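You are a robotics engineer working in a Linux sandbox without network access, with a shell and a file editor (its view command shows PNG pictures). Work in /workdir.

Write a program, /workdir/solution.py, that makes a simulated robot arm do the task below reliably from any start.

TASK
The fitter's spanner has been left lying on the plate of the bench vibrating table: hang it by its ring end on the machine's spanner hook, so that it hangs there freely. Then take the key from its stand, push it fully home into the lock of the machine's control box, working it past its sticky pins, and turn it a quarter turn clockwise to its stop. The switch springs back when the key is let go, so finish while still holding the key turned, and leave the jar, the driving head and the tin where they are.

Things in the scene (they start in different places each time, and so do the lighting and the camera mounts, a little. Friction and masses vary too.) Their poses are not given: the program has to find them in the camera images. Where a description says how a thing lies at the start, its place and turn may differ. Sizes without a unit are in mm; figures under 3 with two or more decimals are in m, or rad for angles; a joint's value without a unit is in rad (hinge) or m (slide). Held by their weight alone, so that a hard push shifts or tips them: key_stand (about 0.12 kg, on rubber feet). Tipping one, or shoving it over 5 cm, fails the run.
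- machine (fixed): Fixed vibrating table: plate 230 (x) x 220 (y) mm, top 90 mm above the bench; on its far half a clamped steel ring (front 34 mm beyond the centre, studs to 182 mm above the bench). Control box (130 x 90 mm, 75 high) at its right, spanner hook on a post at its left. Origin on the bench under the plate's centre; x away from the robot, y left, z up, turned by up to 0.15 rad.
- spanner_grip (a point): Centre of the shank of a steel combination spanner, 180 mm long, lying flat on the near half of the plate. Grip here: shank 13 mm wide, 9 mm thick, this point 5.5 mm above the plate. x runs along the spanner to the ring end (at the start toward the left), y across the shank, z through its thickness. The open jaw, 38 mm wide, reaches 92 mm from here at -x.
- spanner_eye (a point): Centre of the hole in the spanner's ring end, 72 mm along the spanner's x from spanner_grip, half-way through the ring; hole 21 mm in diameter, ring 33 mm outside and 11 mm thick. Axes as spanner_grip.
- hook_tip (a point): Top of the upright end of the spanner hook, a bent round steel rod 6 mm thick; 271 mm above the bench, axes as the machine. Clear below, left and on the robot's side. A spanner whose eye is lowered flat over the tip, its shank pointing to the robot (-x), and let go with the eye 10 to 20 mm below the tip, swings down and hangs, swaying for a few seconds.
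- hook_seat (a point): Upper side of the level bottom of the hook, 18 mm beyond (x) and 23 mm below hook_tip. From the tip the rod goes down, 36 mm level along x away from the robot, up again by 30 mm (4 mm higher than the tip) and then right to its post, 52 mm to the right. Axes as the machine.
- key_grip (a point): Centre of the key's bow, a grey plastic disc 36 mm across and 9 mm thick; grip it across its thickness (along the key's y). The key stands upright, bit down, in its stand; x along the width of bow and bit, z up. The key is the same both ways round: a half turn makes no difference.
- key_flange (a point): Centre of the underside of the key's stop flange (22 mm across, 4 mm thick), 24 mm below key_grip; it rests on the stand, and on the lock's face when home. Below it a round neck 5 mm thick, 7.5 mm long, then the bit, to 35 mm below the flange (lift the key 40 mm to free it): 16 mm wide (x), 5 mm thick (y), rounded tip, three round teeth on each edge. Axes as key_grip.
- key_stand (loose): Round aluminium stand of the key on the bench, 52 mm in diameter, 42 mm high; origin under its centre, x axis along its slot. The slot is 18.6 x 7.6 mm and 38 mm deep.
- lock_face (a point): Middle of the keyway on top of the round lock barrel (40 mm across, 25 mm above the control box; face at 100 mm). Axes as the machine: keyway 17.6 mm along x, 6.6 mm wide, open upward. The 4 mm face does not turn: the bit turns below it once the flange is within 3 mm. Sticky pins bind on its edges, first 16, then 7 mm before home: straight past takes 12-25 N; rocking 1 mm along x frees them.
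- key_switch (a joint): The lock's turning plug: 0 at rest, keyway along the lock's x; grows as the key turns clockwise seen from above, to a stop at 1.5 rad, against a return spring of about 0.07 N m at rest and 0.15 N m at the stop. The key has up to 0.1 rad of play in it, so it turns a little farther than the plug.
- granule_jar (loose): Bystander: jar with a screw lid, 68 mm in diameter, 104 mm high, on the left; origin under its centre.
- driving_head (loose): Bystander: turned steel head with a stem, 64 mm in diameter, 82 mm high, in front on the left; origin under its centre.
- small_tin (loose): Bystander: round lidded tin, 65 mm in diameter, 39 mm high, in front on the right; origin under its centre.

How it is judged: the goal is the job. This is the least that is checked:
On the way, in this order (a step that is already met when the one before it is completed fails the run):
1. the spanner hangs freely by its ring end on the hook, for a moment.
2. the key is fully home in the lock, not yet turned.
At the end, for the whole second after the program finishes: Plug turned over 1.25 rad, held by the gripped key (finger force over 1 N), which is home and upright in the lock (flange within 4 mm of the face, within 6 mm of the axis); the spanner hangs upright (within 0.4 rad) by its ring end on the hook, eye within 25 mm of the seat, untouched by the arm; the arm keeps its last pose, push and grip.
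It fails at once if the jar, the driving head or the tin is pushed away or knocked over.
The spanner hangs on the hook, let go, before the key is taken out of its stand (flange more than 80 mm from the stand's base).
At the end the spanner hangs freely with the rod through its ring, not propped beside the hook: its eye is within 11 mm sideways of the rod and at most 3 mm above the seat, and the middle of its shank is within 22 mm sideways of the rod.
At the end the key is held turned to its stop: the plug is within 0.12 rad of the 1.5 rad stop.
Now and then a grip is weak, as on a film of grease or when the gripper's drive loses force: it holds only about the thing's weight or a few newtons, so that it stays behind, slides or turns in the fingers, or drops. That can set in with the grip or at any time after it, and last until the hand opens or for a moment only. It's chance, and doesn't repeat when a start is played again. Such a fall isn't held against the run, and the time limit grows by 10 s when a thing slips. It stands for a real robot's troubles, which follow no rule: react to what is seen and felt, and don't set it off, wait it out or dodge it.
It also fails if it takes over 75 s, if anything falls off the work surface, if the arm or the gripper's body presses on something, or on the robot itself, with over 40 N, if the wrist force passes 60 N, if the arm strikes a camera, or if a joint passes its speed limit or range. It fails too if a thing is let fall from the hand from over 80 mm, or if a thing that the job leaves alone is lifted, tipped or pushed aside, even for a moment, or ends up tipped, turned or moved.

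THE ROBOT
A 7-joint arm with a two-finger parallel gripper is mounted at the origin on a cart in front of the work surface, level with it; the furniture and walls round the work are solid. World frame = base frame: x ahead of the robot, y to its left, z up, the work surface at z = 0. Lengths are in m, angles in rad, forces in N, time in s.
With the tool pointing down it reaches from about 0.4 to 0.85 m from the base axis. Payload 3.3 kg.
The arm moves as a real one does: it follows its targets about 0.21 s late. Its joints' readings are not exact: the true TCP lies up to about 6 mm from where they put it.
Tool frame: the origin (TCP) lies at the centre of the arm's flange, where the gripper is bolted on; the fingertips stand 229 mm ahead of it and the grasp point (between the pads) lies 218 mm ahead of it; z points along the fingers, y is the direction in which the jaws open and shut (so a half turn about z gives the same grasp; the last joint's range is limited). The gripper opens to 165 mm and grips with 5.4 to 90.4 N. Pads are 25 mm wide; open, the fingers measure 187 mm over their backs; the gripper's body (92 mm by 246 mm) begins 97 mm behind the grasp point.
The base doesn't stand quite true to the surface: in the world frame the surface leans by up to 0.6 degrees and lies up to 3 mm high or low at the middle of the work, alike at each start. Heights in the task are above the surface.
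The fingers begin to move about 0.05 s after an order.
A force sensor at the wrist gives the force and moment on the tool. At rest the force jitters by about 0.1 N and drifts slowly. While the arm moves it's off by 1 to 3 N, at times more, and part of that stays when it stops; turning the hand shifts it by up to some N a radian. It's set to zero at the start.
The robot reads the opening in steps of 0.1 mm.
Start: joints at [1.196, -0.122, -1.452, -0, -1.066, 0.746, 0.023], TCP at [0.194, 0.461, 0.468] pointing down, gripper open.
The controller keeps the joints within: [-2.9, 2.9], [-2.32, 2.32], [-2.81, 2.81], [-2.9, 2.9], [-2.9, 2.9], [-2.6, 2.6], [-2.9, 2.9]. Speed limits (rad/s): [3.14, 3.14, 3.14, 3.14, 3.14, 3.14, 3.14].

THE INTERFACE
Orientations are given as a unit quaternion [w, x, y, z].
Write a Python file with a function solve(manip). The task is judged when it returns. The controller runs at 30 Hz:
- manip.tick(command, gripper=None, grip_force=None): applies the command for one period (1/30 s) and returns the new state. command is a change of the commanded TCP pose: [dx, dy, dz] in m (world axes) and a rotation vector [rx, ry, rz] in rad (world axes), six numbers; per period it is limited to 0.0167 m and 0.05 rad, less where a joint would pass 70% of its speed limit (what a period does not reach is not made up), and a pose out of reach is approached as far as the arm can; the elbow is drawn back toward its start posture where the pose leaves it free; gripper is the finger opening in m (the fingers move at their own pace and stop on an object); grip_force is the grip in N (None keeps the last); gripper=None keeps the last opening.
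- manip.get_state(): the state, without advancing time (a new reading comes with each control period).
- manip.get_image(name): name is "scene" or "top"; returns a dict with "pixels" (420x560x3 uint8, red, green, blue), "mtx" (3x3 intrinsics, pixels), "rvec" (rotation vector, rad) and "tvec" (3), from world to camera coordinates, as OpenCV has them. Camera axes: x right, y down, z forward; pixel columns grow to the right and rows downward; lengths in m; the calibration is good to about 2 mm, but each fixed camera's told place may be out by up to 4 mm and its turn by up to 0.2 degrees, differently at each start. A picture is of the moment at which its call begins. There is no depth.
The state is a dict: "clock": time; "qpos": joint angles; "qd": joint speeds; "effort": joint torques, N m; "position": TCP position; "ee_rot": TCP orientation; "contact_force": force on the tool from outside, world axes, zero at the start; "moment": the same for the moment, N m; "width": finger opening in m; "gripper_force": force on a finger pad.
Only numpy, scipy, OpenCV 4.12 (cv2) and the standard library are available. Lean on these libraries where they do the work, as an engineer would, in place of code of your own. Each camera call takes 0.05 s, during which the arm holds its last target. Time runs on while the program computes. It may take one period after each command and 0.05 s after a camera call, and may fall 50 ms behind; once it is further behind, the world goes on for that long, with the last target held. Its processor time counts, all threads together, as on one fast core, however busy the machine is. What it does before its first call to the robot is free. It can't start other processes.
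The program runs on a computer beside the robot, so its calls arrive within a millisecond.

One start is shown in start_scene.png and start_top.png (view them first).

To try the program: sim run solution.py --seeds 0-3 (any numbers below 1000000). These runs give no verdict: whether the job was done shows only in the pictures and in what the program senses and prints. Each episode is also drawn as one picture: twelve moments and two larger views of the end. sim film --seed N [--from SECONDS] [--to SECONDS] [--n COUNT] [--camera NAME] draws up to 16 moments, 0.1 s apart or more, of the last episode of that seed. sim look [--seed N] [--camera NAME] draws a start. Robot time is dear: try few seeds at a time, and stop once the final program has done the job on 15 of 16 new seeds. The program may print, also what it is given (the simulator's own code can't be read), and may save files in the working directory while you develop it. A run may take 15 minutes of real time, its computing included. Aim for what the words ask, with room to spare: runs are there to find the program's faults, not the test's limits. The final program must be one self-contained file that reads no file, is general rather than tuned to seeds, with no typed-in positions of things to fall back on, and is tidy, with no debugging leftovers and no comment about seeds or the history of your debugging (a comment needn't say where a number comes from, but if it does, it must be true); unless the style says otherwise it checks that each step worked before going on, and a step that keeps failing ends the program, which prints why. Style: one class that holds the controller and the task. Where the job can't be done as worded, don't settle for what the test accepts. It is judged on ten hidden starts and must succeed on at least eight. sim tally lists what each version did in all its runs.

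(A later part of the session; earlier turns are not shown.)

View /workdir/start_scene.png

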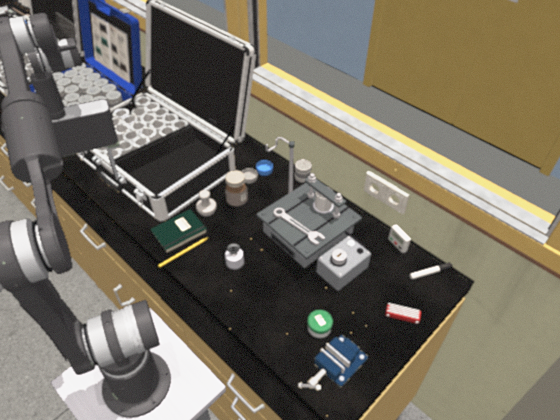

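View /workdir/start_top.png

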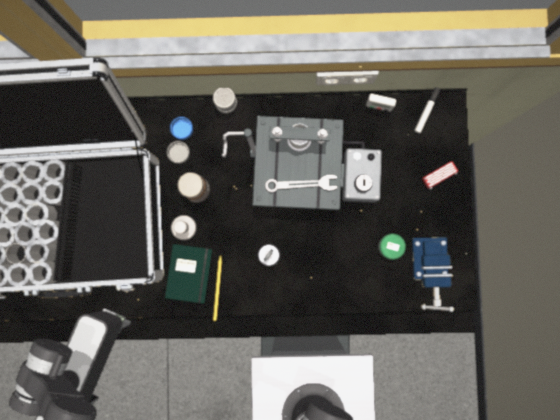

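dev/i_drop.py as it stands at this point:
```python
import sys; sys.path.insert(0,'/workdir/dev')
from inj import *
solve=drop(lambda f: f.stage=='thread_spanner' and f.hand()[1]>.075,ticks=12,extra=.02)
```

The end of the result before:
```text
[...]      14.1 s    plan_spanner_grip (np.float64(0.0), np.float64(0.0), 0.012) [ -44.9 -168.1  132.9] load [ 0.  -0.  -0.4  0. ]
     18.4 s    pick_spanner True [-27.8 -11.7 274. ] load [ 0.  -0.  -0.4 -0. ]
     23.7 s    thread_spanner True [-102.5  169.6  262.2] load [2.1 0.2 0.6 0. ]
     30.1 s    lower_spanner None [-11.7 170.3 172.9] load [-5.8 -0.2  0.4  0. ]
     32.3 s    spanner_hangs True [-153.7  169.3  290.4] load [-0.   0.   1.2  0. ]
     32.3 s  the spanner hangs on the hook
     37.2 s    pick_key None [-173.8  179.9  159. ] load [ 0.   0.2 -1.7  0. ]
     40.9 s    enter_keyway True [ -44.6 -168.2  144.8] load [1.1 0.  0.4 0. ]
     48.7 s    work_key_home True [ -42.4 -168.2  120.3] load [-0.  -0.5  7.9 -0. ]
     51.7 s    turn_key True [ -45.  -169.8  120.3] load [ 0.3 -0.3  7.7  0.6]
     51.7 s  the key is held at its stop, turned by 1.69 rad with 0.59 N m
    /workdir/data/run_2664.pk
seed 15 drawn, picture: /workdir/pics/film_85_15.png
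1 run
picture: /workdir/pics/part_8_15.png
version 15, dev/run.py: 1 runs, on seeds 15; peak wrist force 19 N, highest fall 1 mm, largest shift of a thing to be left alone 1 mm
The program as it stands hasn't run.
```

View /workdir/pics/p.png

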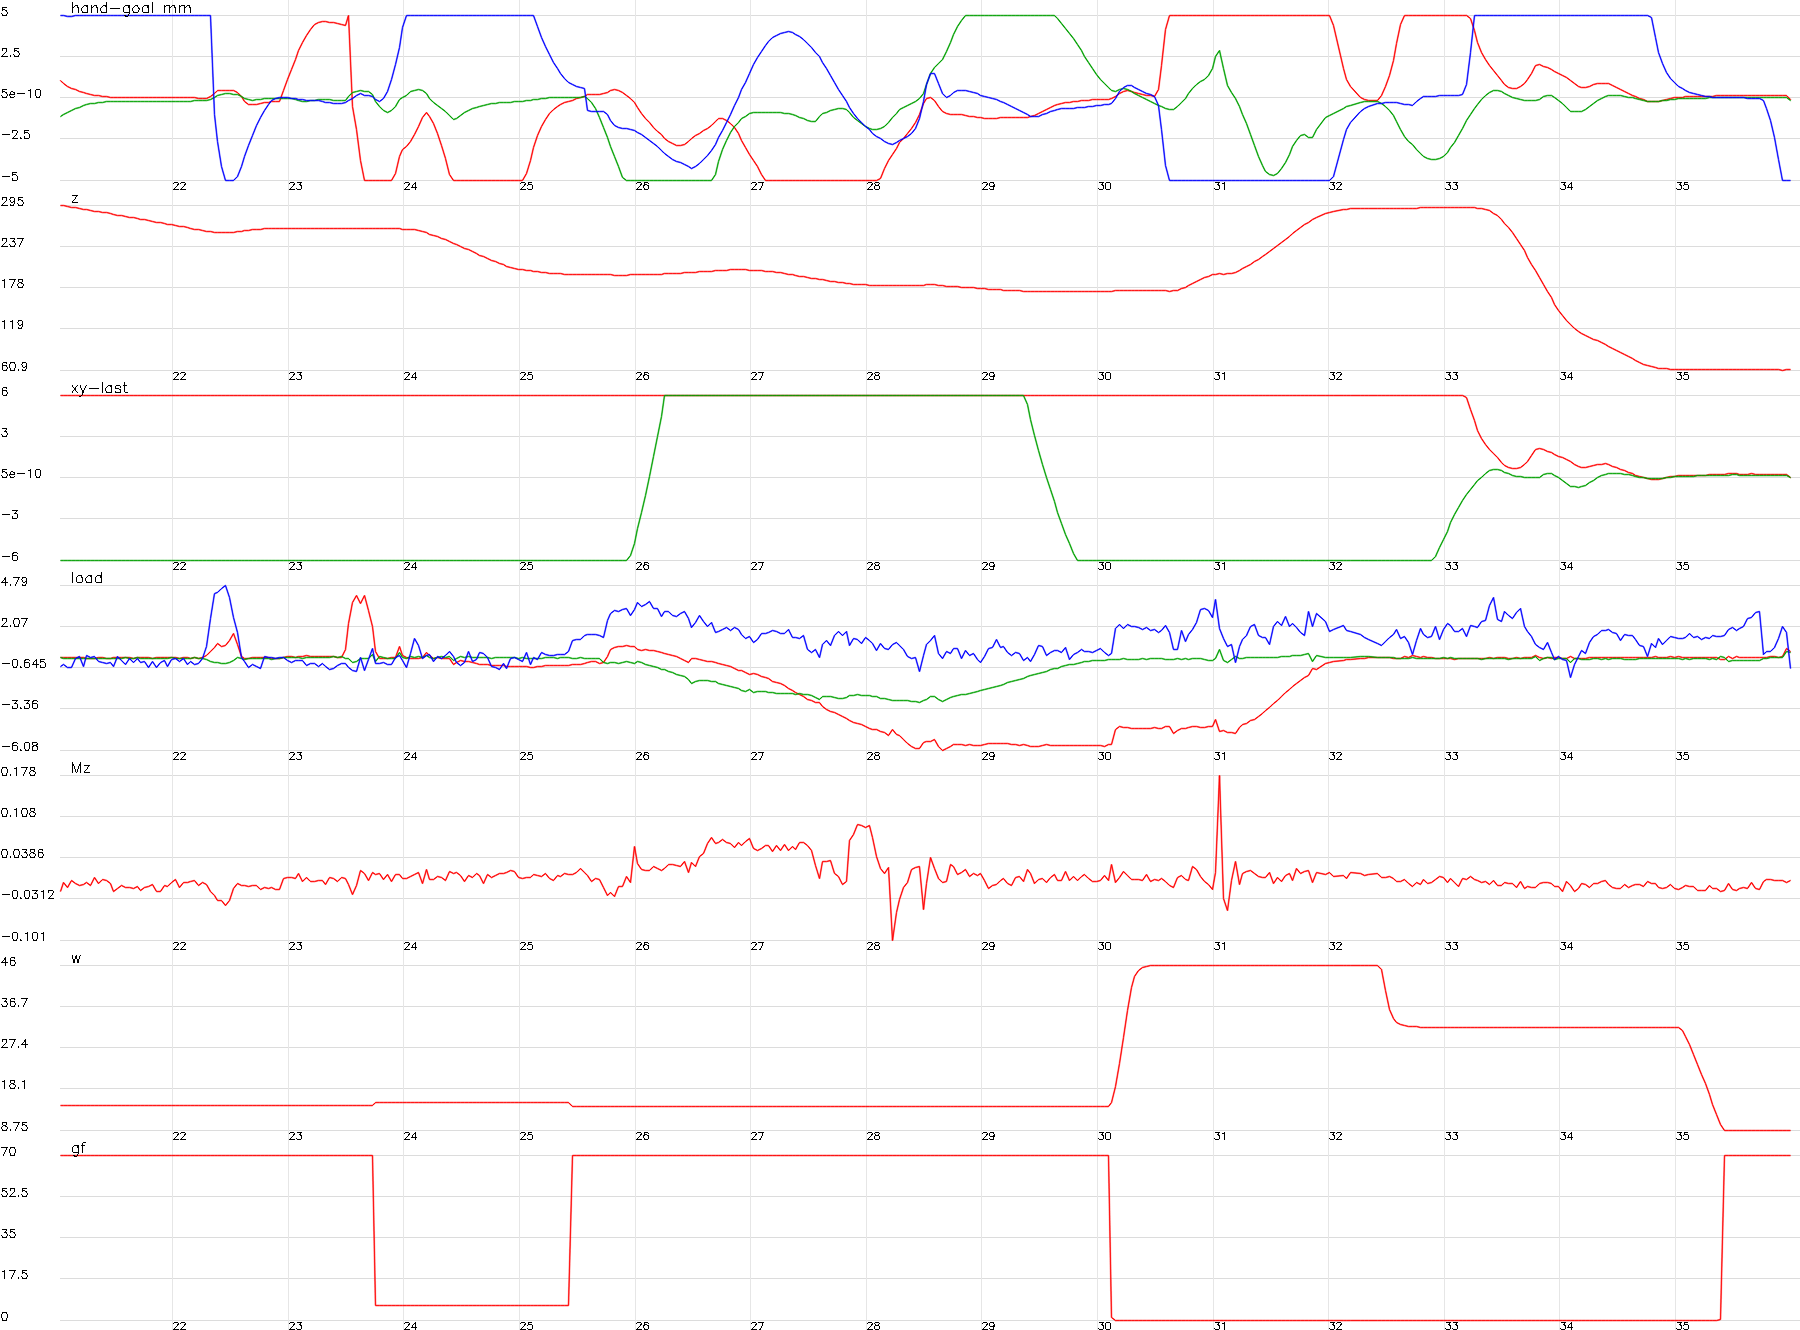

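```bash
cd /workdir; cat > dev/zoom.sh <<'E'
#!/bin/bash
# zoom.sh seed t...
s=$1; shift; fs=""
while [ $# -gt 1 ]; do f=$(sim film --seed $s --from $1 --to $2 --n 2 --camera scene | awk '{print $2}'); fs="$fs $f"; shift; shift; done
python3 - $fs <<'P'
import cv2,sys,numpy as np
T=[]
for f in sys.argv[1:]:
    a=cv2.imread(f)
    for o in(0,600):
        c=cv2.resize(np.clip(a[100:260,o+210:o+370]*1.5,0,255).astype(np.uint8),None,fx=3,fy=3,interpolation=cv2.INTER_CUBIC); c[:16,:110]=a[:16,o:o+110]; T.append(c)
while len(T)%4: T.append(T[0]*0)
cv2.imwrite('pics/v.png',np.vstack([np.hstack(T[i:i+4]) for i in range(0,len(T),4)]))
P
E
chmod +x dev/zoom.sh; dev/zoom.sh 15 23.8 25.5 26.8 27.7 28.5 30.0 30.6 30.9 31.1 31.3 31.6 32.3
```

View /workdir/pics/v.png

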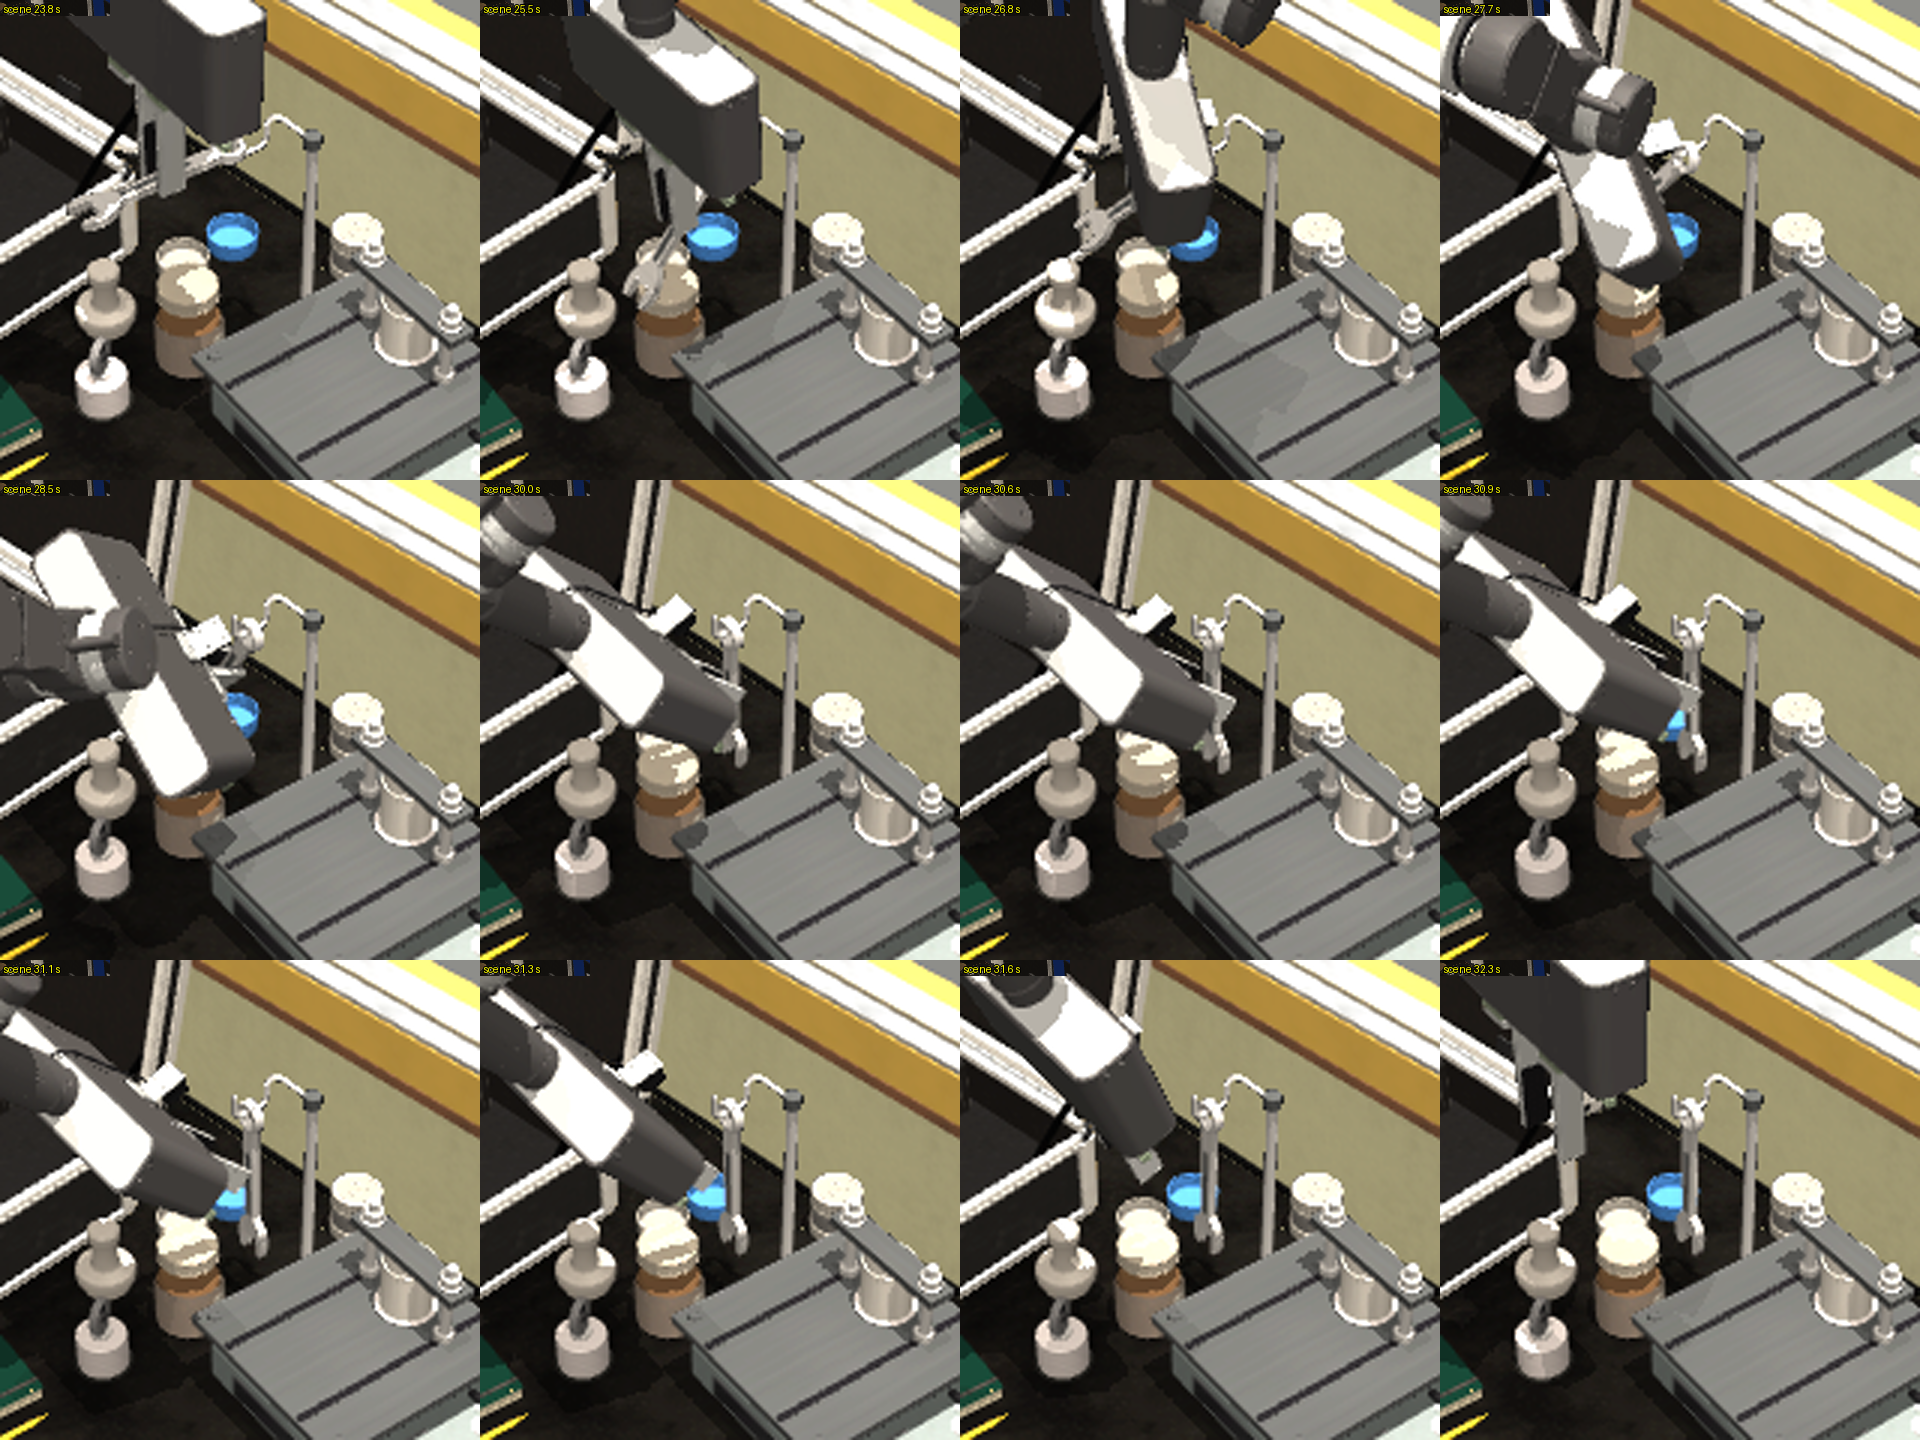

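```bash
cd /workdir; sim run dev/run.py --seeds 8,11,18,27,32,48 > o.txt; grep -E "^seed .*:|peaks|lower_sp|hangs |stop|Stop|WEAK|afresh|under|run_|landed" o.txt | cut -c1-150; sim tally | tail -2
```

```text
seed 8: ran (49.72 s, 0.32 s of it while the program computed)
  peaks (forces smoothed over 0.04 s; joint_speed as a share of its limit): {'wrist_N': 19.42, 'joint_speed': 0.48}
     14.1 s  something stands under the hook: the spanner cannot hang clear of it and may lean on it
     28.1 s    lower_spanner None [-14.6 165.3 173.2] load [-6.1  0.3 -1.8 -0. ]
     30.4 s    spanner_hangs True [-153.7  169.5  290.3] load [-0.1 -0.   1.9  0. ]
     30.4 s  the spanner hangs on the hook
     48.4 s  the key is held at its stop, turned by 1.69 rad with 0.59 N m
    WEAK 17.6 17.8 5 14 pick_spanner
    /workdir/data/run_2818.pk
seed 11: ran (50.42 s, 0.32 s of it while the program computed)
  peaks (forces smoothed over 0.04 s; joint_speed as a share of its limit): {'wrist_N': 20.3, 'joint_speed': 0.49}
     29.0 s    lower_spanner None [-13.7 170.1 164.5] load [-5.3  0.1 -1.  -0. ]
     31.3 s    spanner_hangs True [-153.7  169.3  290.3] load [0.8 0.  2.2 0. ]
     31.3 s  the spanner hangs on the hook
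     49.1 s  the key is held at its stop, turned by 1.69 rad with 0.59 N m
    /workdir/data/run_2821.pk
seed 18: ran (50.95 s, 0.32 s of it while the program computed)
  peaks (forces smoothed over 0.04 s; joint_speed as a share of its limit): {'wrist_N': 12.86, 'joint_speed': 0.46}
     31.1 s    lower_spanner None [-12.7 170.4 172.8] load [-6.1 -0.1  0.3  0. ]
     33.4 s    spanner_hangs True [-153.7  169.3  290.4] load [-0.   0.   1.5  0. ]
     33.4 s  the spanner hangs on the hook
     49.6 s  the key is held at its stop, turned by 1.69 rad with 0.60 N m
    /workdir/data/run_2819.pk
seed 27: ran (49.15 s, 0.32 s of it while the program computed)
  peaks (forces smoothed over 0.04 s; joint_speed as a share of its limit): {'wrist_N': 13.57, 'joint_speed': 0.4}
     29.7 s    lower_spanner None [-11.5 170.2 172.9] load [-6.2  0.   0.7 -0. ]
     32.0 s    spanner_hangs True [-153.7  169.4  290.4] load [-0.1 -0.   2.3  0. ]
     32.0 s  the spanner hangs on the hook
     47.9 s  the key is held at its stop, turned by 1.69 rad with 0.62 N m
    /workdir/data/run_2823.pk
seed 32: ran (49.68 s, 0.35 s of it while the program computed)
  peaks (forces smoothed over 0.04 s; joint_speed as a share of its limit): {'wrist_N': 19.25, 'joint_speed': 0.4}
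     28.4 s    lower_spanner None [-12.3 168.6 173.2] load [-5.7  0.1 -1.3  0. ]
     30.7 s    spanner_hangs True [-153.7  169.4  290.4] load [-0.   0.   1.2 -0. ]
     30.7 s  the spanner hangs on the hook
     48.4 s  the key is held at its stop, turned by 1.68 rad with 0.55 N m
    /workdir/data/run_2855.pk
seed 48: ran (50.68 s, 0.31 s of it while the program computed)
  peaks (forces smoothed over 0.04 s; joint_speed as a share of its limit): {'wrist_N': 14.2, 'joint_speed': 0.47}
     30.3 s    lower_spanner None [-13.3 170.3 172.8] load [-5.7 -0.  -0.3 -0. ]
     32.6 s    spanner_hangs True [-153.7  169.4  290.3] load [-0.   0.   1.5 -0. ]
     32.6 s  the spanner hangs on the hook
     49.4 s  the key is held at its stop, turned by 1.68 rad with 0.55 N m
    /workdir/data/run_2863.pk
seed 8 drawn, picture: /workdir/pics/film_91_8.png
seed 11 drawn, picture: /workdir/pics/film_91_11.png
seed 18 drawn, picture: /workdir/pics/film_91_18.png
seed 27 drawn, picture: /workdir/pics/film_91_27.png
seed 32 drawn, picture: /workdir/pics/film_91_32.png
seed 48 drawn, picture: /workdir/pics/film_91_48.png
version 15, dev/run.py: 7 runs, on seeds 8,11,15,18,27,32,48; peak wrist force 20 N, highest fall 1 mm, largest shift of a thing to be left alone 2 mm
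The program as it stands hasn't run.
```

```bash
cd /workdir; sim run dev/run.py --seeds 38 > o.txt; grep -E "^seed .*:|peaks|lower_sp|hangs |stop|Stop|WEAK|afresh|under|run_|landed" o.txt | cut -c1-150; sim tally | tail -2
cat > dev/overlay.sh <<'E'
#!/bin/bash
t=$1; shift; fs=""; for s in "$@"; do fs="$fs $(sim film --seed $s --from 0 --to $t --n 2 --camera top | awk '{print $2}')"; done
python3 - $fs <<'P'
import cv2,sys,numpy as np
T=[]
for f in sys.argv[1:]:
    a=cv2.imread(f); A,B=a[110:310,160:360],a[110:310,760:960]
    g=lambda x:np.clip(cv2.cvtColor(x,cv2.COLOR_BGR2GRAY)*1.3,0,255).astype(np.uint8)
    m=cv2.resize(np.dstack([g(B),g(B),g(A)]),None,fx=2.4,fy=2.4); cv2.putText(m,f.split('_')[-1][:-4],(5,20),0,.7,(0,255,0)); T.append(m)
while len(T)%4: T.append(T[0]*0)
cv2.imwrite('pics/ov.png',np.vstack([np.hstack(T[i:i+4]) for i in range(0,len(T),4)]))
P
E
chmod +x dev/overlay.sh; dev/overlay.sh 46 8 11 15 18 27 32 48 38; dev/zoom.sh 38 27 29 31 33
```

View /workdir/pics/ov.png

View /workdir/pics/v.png

```text
seed 38: ran (49.88 s, 0.28 s of it while the program computed)
  peaks (forces smoothed over 0.04 s; joint_speed as a share of its limit): {'wrist_N': 19.13, 'joint_speed': 0.49}
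     14.3 s  something stands under the hook: the spanner cannot hang clear of it and may lean on it
     28.3 s    lower_spanner None [-13.  152.4 174.8] load [-5.9  1.3 -0.6 -0. ]
     30.7 s    spanner_hangs True [-153.8  169.3  290.3] load [-0.1 -0.   1.5 -0. ]
     30.7 s  the spanner hangs on the hook
     48.6 s  the key is held at its stop, turned by 1.69 rad with 0.61 N m
    /workdir/data/run_2939.pk
seed 38 drawn, picture: /workdir/pics/film_92_38.png
version 15, dev/run.py: 8 runs, on seeds 8,11,15,18,27,32,38,48; peak wrist force 20 N, highest fall 1 mm, largest shift of a thing to be left alone 2 mm
The program as it stands hasn't run.
```

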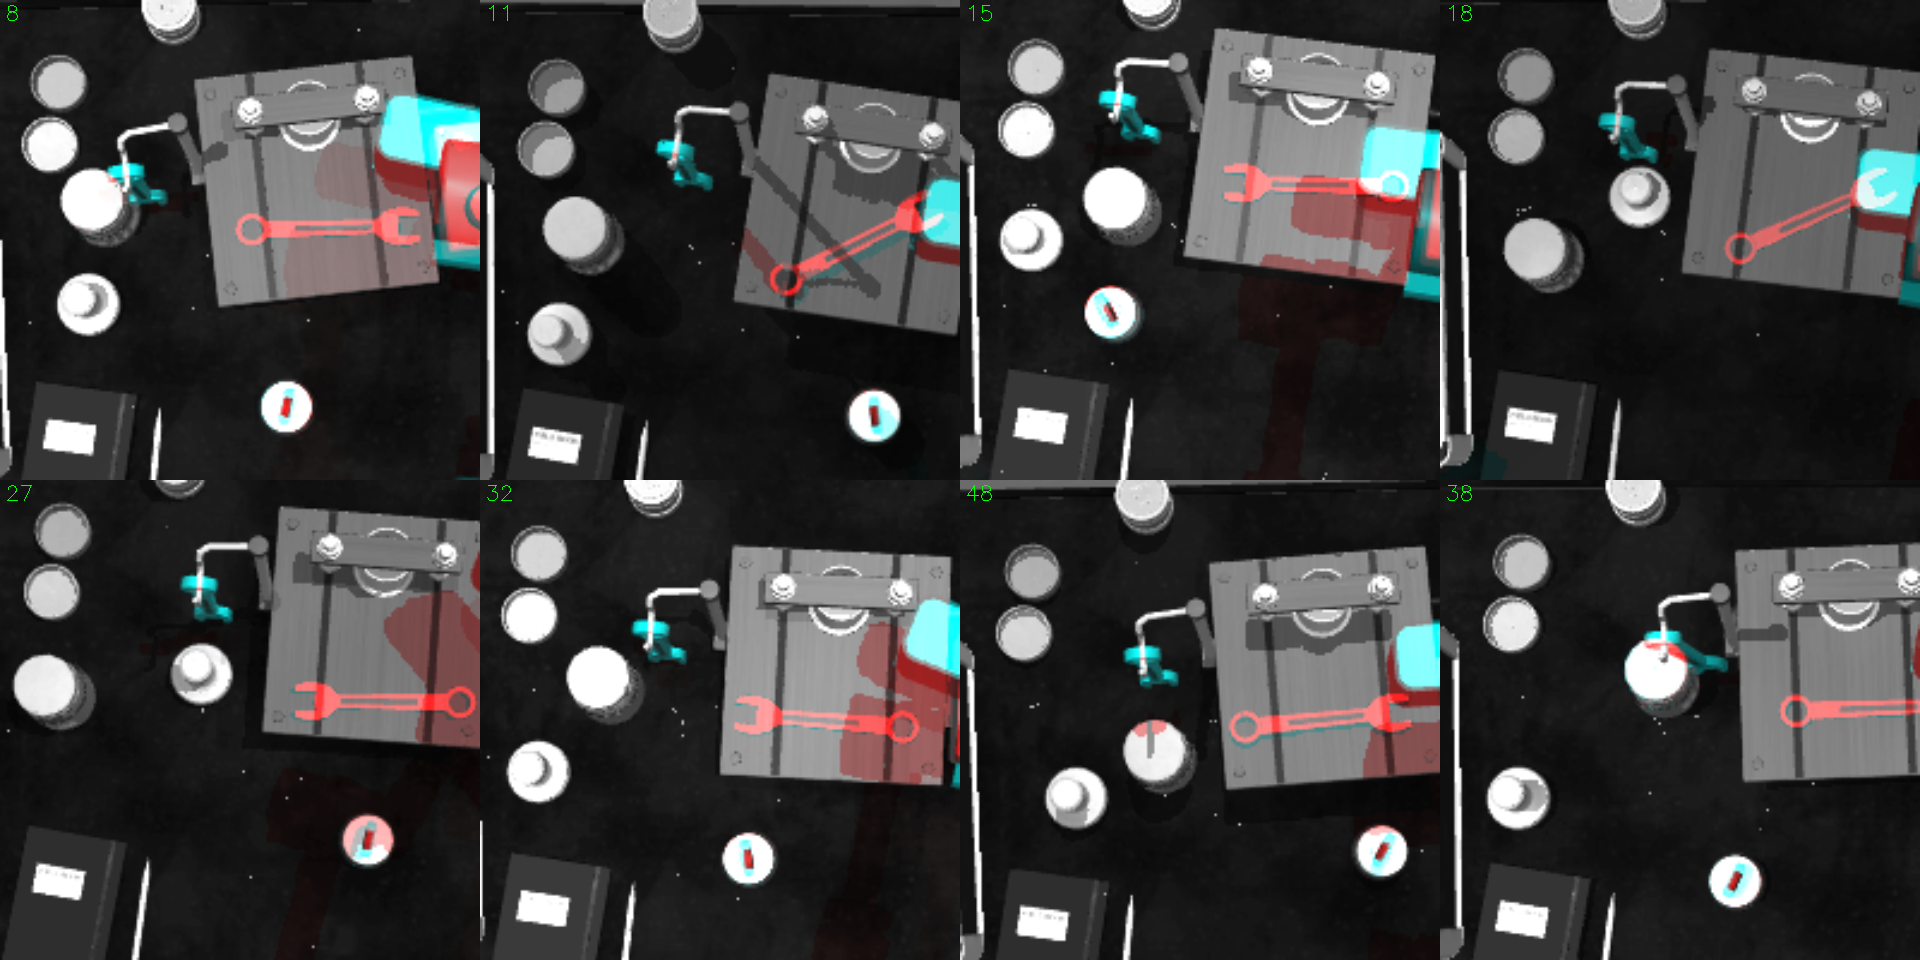

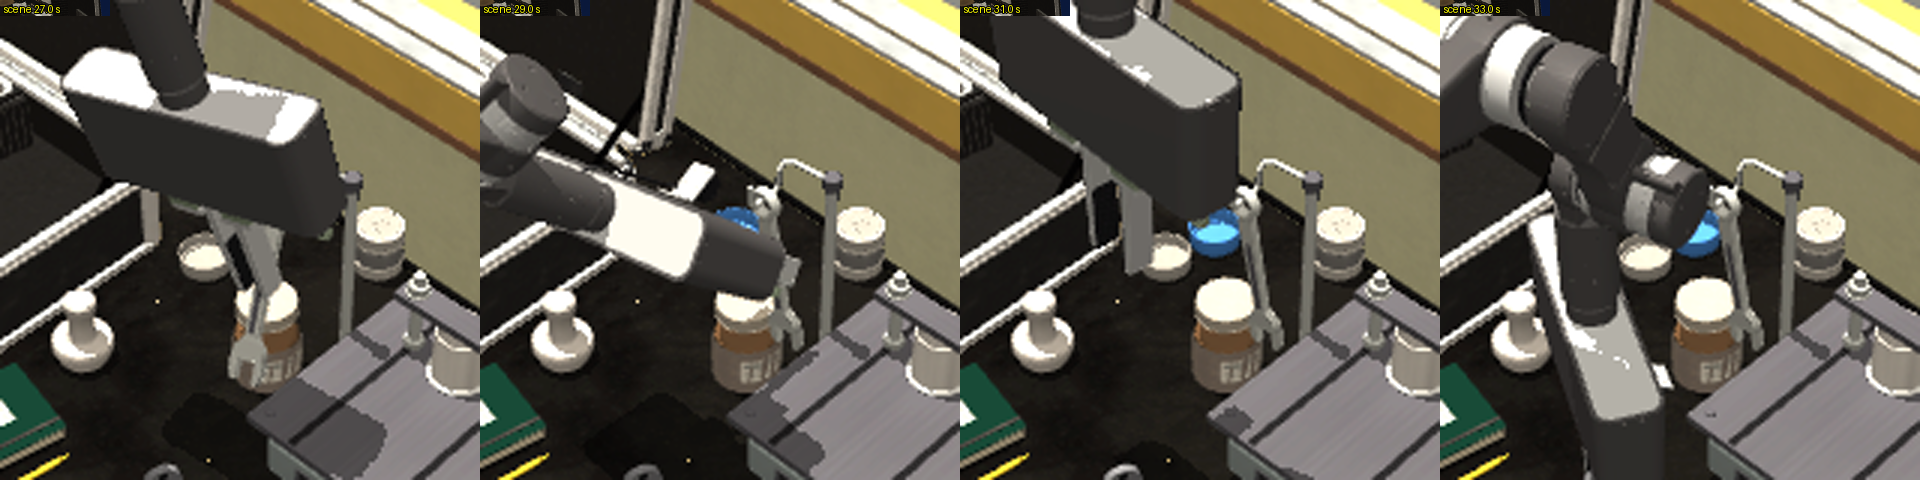

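```bash
cd /workdir; sim run dev/i_drop.py --seeds 4,6 > o.txt; grep -v -E "printed|drawn" o.txt | cut -c1-160; sim tally | tail -2; dev/overlay.sh 60 4 6; sed -n 1,75p solution.py; sed -n '/^class Fitter/,$p' solution.py | sed -n '/def pick_spanner/,/def pick_key/p'; awk 'length>120' solution.py
```

View /workdir/pics/ov.png

```text
seed 4: ran (25.8 s, 0.92 s of it while the program computed)
  peaks (forces smoothed over 0.04 s; joint_speed as a share of its limit): {'wrist_N': 12.43, 'joint_speed': 0.4}
      0.0 s    namespace(at=array([-0.03498558, -0.00046349,  0.09      ]), yaw=np.float64(-1.7305737543839426), score=np.float64(0.8895036942184856))
     14.1 s    plan_spanner_grip (np.float64(0.0), np.float64(0.0), 0.012) [ -44.5 -168.6  133.4] load [-0.   0.  -0.3 -0. ]
     18.5 s    pick_spanner True [-33.3  -0.4 275.2] load [ 0.  -0.1  0.5 -0. ]
    INJECT 19.7417 [-0.062  0.077  0.303]
     20.5 s    thread_spanner False [-92.9 158.7 303.2] load [-0.  -0.1 -0.3 -0. ]
     20.5 s  the spanner is not seen on the hook: standing back to look
     23.7 s    spanner_hangs False [-520.1  373.1  315.3] load [ 0.  -0.3 -0.2 -0. ]
     23.7 s    namespace(at=array([-0.08482331,  0.25098879,  0.        ]), yaw=np.float64(-2.8059274770774794), score=np.float64(0.8479711726966968))
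    Stopped the spanner lies where the hand cannot get at it
    WEAK 19.8 20.3 16 0 thread_spanner
    /workdir/data/run_3121.pk
seed 6: ran (50.69 s, 1.61 s of it while the program computed)
  peaks (forces smoothed over 0.04 s; joint_speed as a share of its limit): {'wrist_N': 13.4, 'joint_speed': 0.48}
      0.0 s    namespace(at=array([-0.07903537,  0.01078668,  0.09      ]), yaw=np.float64(1.4882633854343634), score=np.float64(0.9073289711380607))
     14.2 s    plan_spanner_grip (np.float64(0.0), np.float64(0.0), 0.012) [ -45.  -168.2  132.8] load [ 0.   0.   0.5 -0. ]
     18.6 s    pick_spanner True [-77.   10.8 273. ] load [-0.   0.  -0.1  0. ]
    INJECT 19.6167 [-0.087  0.075  0.302]
     20.4 s    thread_spanner False [-96.5 162.5 302.5] load [ 0.  -0.1  0.3  0. ]
     20.4 s  the spanner is not seen on the hook: standing back to look
     23.6 s    spanner_hangs False [-474.8  439.7  314.7] load [-0.1 -0.3  0.5  0. ]
     23.6 s    namespace(at=array([-0.03989793,  0.1720978 ,  0.        ]), yaw=np.float64(-2.723329429863739), score=np.float64(0.8394837197981381))
     23.6 s    plan_spanner_grip (np.float64(0.02), np.float64(0.25), np.float64(0.003)) [-474.8  439.7  314.7] load [-0.1 -0.3  0.5  0. ]
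     32.9 s    pick_spanner True [-146.6  162.9  275.7] load [-0.2 -0.1 -0.4  0. ]
     39.4 s    thread_spanner True [-85.5 169.3 264.2] load [ 1.7 -0.4 -0.3  0. ]
     43.1 s    lower_spanner None [-18.6 170.  193.2] load [-7.6  0.4  1.8 -0. ]
     45.6 s    spanner_hangs False [-153.7  169.4  290.7] load [-1.9  0.1  1.6 -0. ]
     45.6 s  the spanner is not seen on the hook: standing back to look
     48.6 s    spanner_hangs False [-475.   439.7  314.8] load [-2.   0.1  1.7 -0. ]
     48.6 s    namespace(at=array([0.09003192, 0.15490603, 0.        ]), yaw=np.float64(-0.17927755247613053), score=np.float64(0.8403181526460438))
    Stopped the spanner lies where the hand cannot get at it
    WEAK 19.7 20.2 16 0 thread_spanner
    /workdir/data/run_3122.pk
2 run
version 15, dev/run.py: 8 runs, on seeds 8,11,15,18,27,32,38,48; peak wrist force 20 N, highest fall 1 mm, largest shift of a thing to be left alone 2 mm
The program as it stands hasn't run.
"""Hang the spanner on its hook, then push the key home in the lock and hold it turned.

The cameras find the machine, and the spanner and the key relative to it. The fingers then feel
for the lock's barrel, which ties the machine's frame to the arm's own readings and so cancels
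the cameras' and the joints' offsets. Points are in the machine's frame unless said otherwise;
a hand pose is [x, y, z, yaw, tilt, roll] of the grasp point, tilt being about the jaws' axis.

A spanner let go level would swing through whatever stands below the hook, so it is lowered to
hanging in the hand, round the jar and the driving head, and let go at rest.
"""
from itertools import pairwise, product
from types import SimpleNamespace

import cv2
import numpy as np
from scipy import ndimage, optimize
from scipy.spatial.transform import Rotation

# Robot
DT = 1 / 30
GRASP_REACH = 0.218  # flange to grasp point
TIP_REACH = 0.011  # grasp point to fingertips
HALF_PAD = 0.0125
LOAD_LEVER = 0.25  # wrist sensor to where the hand's load is touched, roughly
SPEED, TURN_SPEED = 0.40, 1.3
FIRM_GRIP, LIGHT_GRIP = 70.0, 6.0
BUMP_FORCE = 18.0
DOWN = np.array([0.0, 0.0, -1.0])

# The machine's build, in its own frame
PLATE_HALF = np.array([0.115, 0.110])
PLATE_Z = 0.090
LOCK = np.array([-0.045, -0.168, 0.100])
HOOK_TIP = np.array([-0.0235, 0.1695, 0.271])
HOOK_SEAT = HOOK_TIP + [0.018, 0.0, -0.023]
# An obstacle is [x0, y0, x1, y1, rim, top]: a rectangle widened by the rim, solid from the bench up.
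PLATE = [-0.115, -0.110, 0.115, 0.110, 0.0, 0.090]
MACHINE = [
    PLATE,
    [-0.090, -0.213, 0.040, -0.110, 0.0, 0.100],  # control box with the lock
    [0.034, -0.075, 0.105, 0.075, 0.0, 0.182],  # clamped ring
    [0.030, 0.117, 0.030, 0.166, 0.009, 0.285],  # post and its arm
    [-0.0235, 0.1695, 0.025, 0.1695, 0.003, 0.278],  # hook
]
HUNG_SPANNER = [-0.020, 0.160, 0.010, 0.180, 0.010, 0.260]
CLEARANCE = 0.012
SAFE_Z = 0.315  # the fingertips pass over the whole machine
LOW_PASS_Z = 0.150  # they pass over plate, lock and bystanders, under the hook

# Spanner
EYE = 0.072
EYE_RADIUS = 0.0105
EYE_PLAY = 0.0075  # of the rod in the eye, each way
SHANK_Z = 0.0055
SHANK_WIDTH = 0.014
SPANNER_OPENING = 0.032
PIVOT = 0.85  # the pitch it pivots to in the fingers; its jaw is then still above the jar
PIVOT_TILT = -0.1  # the hand's tilt at that pitch, leaning away from the hook

# Key
STAND_Z = 0.042
BOW_Z = 0.024  # heights on the key are from the flange's underside
KEY_HOLD = 0.019
FLANGE_THICKNESS = 0.004
BIT = 0.035
BOW_THICKNESS = 0.009
KEY_OPENING = 0.032
HOME_Z = LOCK[2] + KEY_HOLD
KEY_CARRY_Z = HOME_Z + BIT + 0.028
STOP_TORQUE = 0.35


def turned(yaw, tilt=0.0, roll=0.0):
    return Rotation.from_euler("ZYX", [yaw, tilt, roll]).as_matrix()

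    def pick_spanner(self, grip):
        # Beyond the last joint's range, the closing jaws turn the spanner the rest of the way.
        bearing = np.arctan2(*(self.origin + turned(self.yaw) @ grip.at)[1::-1]) - self.yaw
        yaw = bearing + np.clip(wrap(self.spanner.yaw - bearing), -2.8, 2.8)
        self.move(np.r_[grip.at[:2], self.goal[2]], yaw, grip.tilt, width=SPANNER_OPENING)
        self.move(grip.at + [0, 0, 0.014])
        self.settle(0.002)
        self.tare()
        self.feel(DOWN, 0.024, 0.022, 3.0)
        self.move(np.r_[grip.at[:2], self.hand()[2] + 0.0008])
        if not self.take_hold(SHANK_WIDTH, SPANNER_OPENING):
            return False
        if grip.at[2] < PLATE_Z and grip.at[1] > 0:  # it may lie under the hook
            self.move_up(LOW_PASS_Z)
            self.move(np.r_[min(self.goal[0], HOOK_TIP[0] - 0.125), self.goal[1:3]])
        self.move_up(HOOK_TIP[2] + 0.032)
        return not self.dropped()

    def thread_spanner(self, grip):
        """Lower the eye over the tip onto the hook's bottom, and tug to feel that the rod is through it."""
        self.move(HOOK_TIP + [grip.along - EYE, 0, 0.032], 0.0)
        self.settle(0.0015)
        self.tare()
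        if not self.feel(DOWN, 0.075 - grip.above_shank, 0.03, 2.0):
            return False
        self.move(self.hand() + [0, 0, 0.005])
        self.settle(0.001)
        self.tare()
        if not self.feel([-1, 0, 0], 0.017, 0.02, 0.7):
            return False
        self.move(self.goal[:3] + [EYE_PLAY, 0, 0])
        return not self.dropped()

    def lower_spanner(self, grip, corners):
        """Bring the threaded spanner down to hanging; cut short if it slips out or jams."""
        start = self.goal.copy()
        felt = np.array([start[0] - (HOOK_TIP[0] + grip.along - EYE), 0.0, 0.0])
        grasp_point = turned(0.0, grip.tilt).T @ [0.0, 0.0, grip.above_shank]

        def hand_pose(eye, spanner, hand):
            at = eye + felt + spanner @ [grip.along - EYE, 0.0, 0.0] + hand @ grasp_point
            return np.r_[at, Rotation.from_matrix(hand).as_euler("ZYX")]

        def pivoting(share):  # the ring's far rim rests on the hook's bottom
            pitch = share * PIVOT
            rim = [HOOK_TIP[0] + EYE_RADIUS + EYE_PLAY * np.sin(pitch), *HOOK_SEAT[1:]]
            spanner, hand = dangling(pitch, 0.0), turned(0.0, grip.tilt + share * (PIVOT_TILT - grip.tilt))
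            return hand_pose(rim - spanner @ [EYE_RADIUS, 0.0, -SHANK_Z], spanner, hand)

        def held(pitch, swing):
            spanner = dangling(pitch, swing)
            return hand_pose(lowered_eye(pitch), spanner, spanner @ turned(0.0, PIVOT + PIVOT_TILT))

        self.step(grip=LIGHT_GRIP)
        if not self.glide(lambda share: pivoting(share) + (1 - share) * (start - pivoting(0.0)), speed=0.08):
            return
        self.settle(0.001)
        self.step(grip=FIRM_GRIP)
        self.wait(0.1)
        for first, last in pairwise(corners):
            if not self.glide(lambda share: held(*(first + share * (last - first))), turn_speed=0.8):
                return
        self.settle(0.001)

    def leave_spanner(self):
        self.let_go(0.046)
        self.move(self.goal[:3] + turned(*self.goal[3:]) @ [0, 0, 0.04])
        self.move(HOOK_TIP + [-0.13, 0, 0.02], 0.0, 0.0, 0.0)

    def lay_spanner_down(self):
        """Put it back on the plate, gripped so lightly that it swings level as it lands."""
        self.move_up(SAFE_Z)
        self.move([-0.055, 0.0, SAFE_Z], np.pi / 2, 0.0)
        self.move([-0.055, 0.0, PLATE_Z + 0.12])
        self.settle(0.005)
        self.step(grip=LIGHT_GRIP)
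        self.tare()
        for way in (0, 1, -1, -1, 1, 0):  # a steep spanner jams until its foot is dragged the right way
            if self.dropped() or self.hand()[2] < PLATE_Z + TIP_REACH + 0.012:
                break
            left = self.goal[2] - PLATE_Z - TIP_REACH - 0.006
            self.feel([0, way, -0.5], 0.018 if way else left, 0.04, 4.0)

    def hang_spanner(self):
        for _ in range(4):
            grip, corners = self.plan_spanner_grip(), self.plan_lowering()
            if self.pick_spanner(grip) and self.thread_spanner(grip):
                self.lower_spanner(grip, corners)
                self.leave_spanner()
                if self.spanner_hangs():
                    return
            elif self.carrying and not self.dropped():
                self.say("the spanner has shifted in the fingers: laying it down")
                self.lay_spanner_down()
            self.say("the spanner is not seen on the hook: standing back to look")
            self.let_go(SPANNER_OPENING)
            self.move_up(SAFE_Z)
            self.move(self.parking, 0.0, 0.0)
            if self.spanner_hangs():
                return
            view = self.look("top", 2)
            self.find_spanner(view)
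            self.find_key(view)
        raise RuntimeError("the spanner would not hang on the hook")

    # ---------------------------------------------------------------- the key

    def pick_key(self):
```

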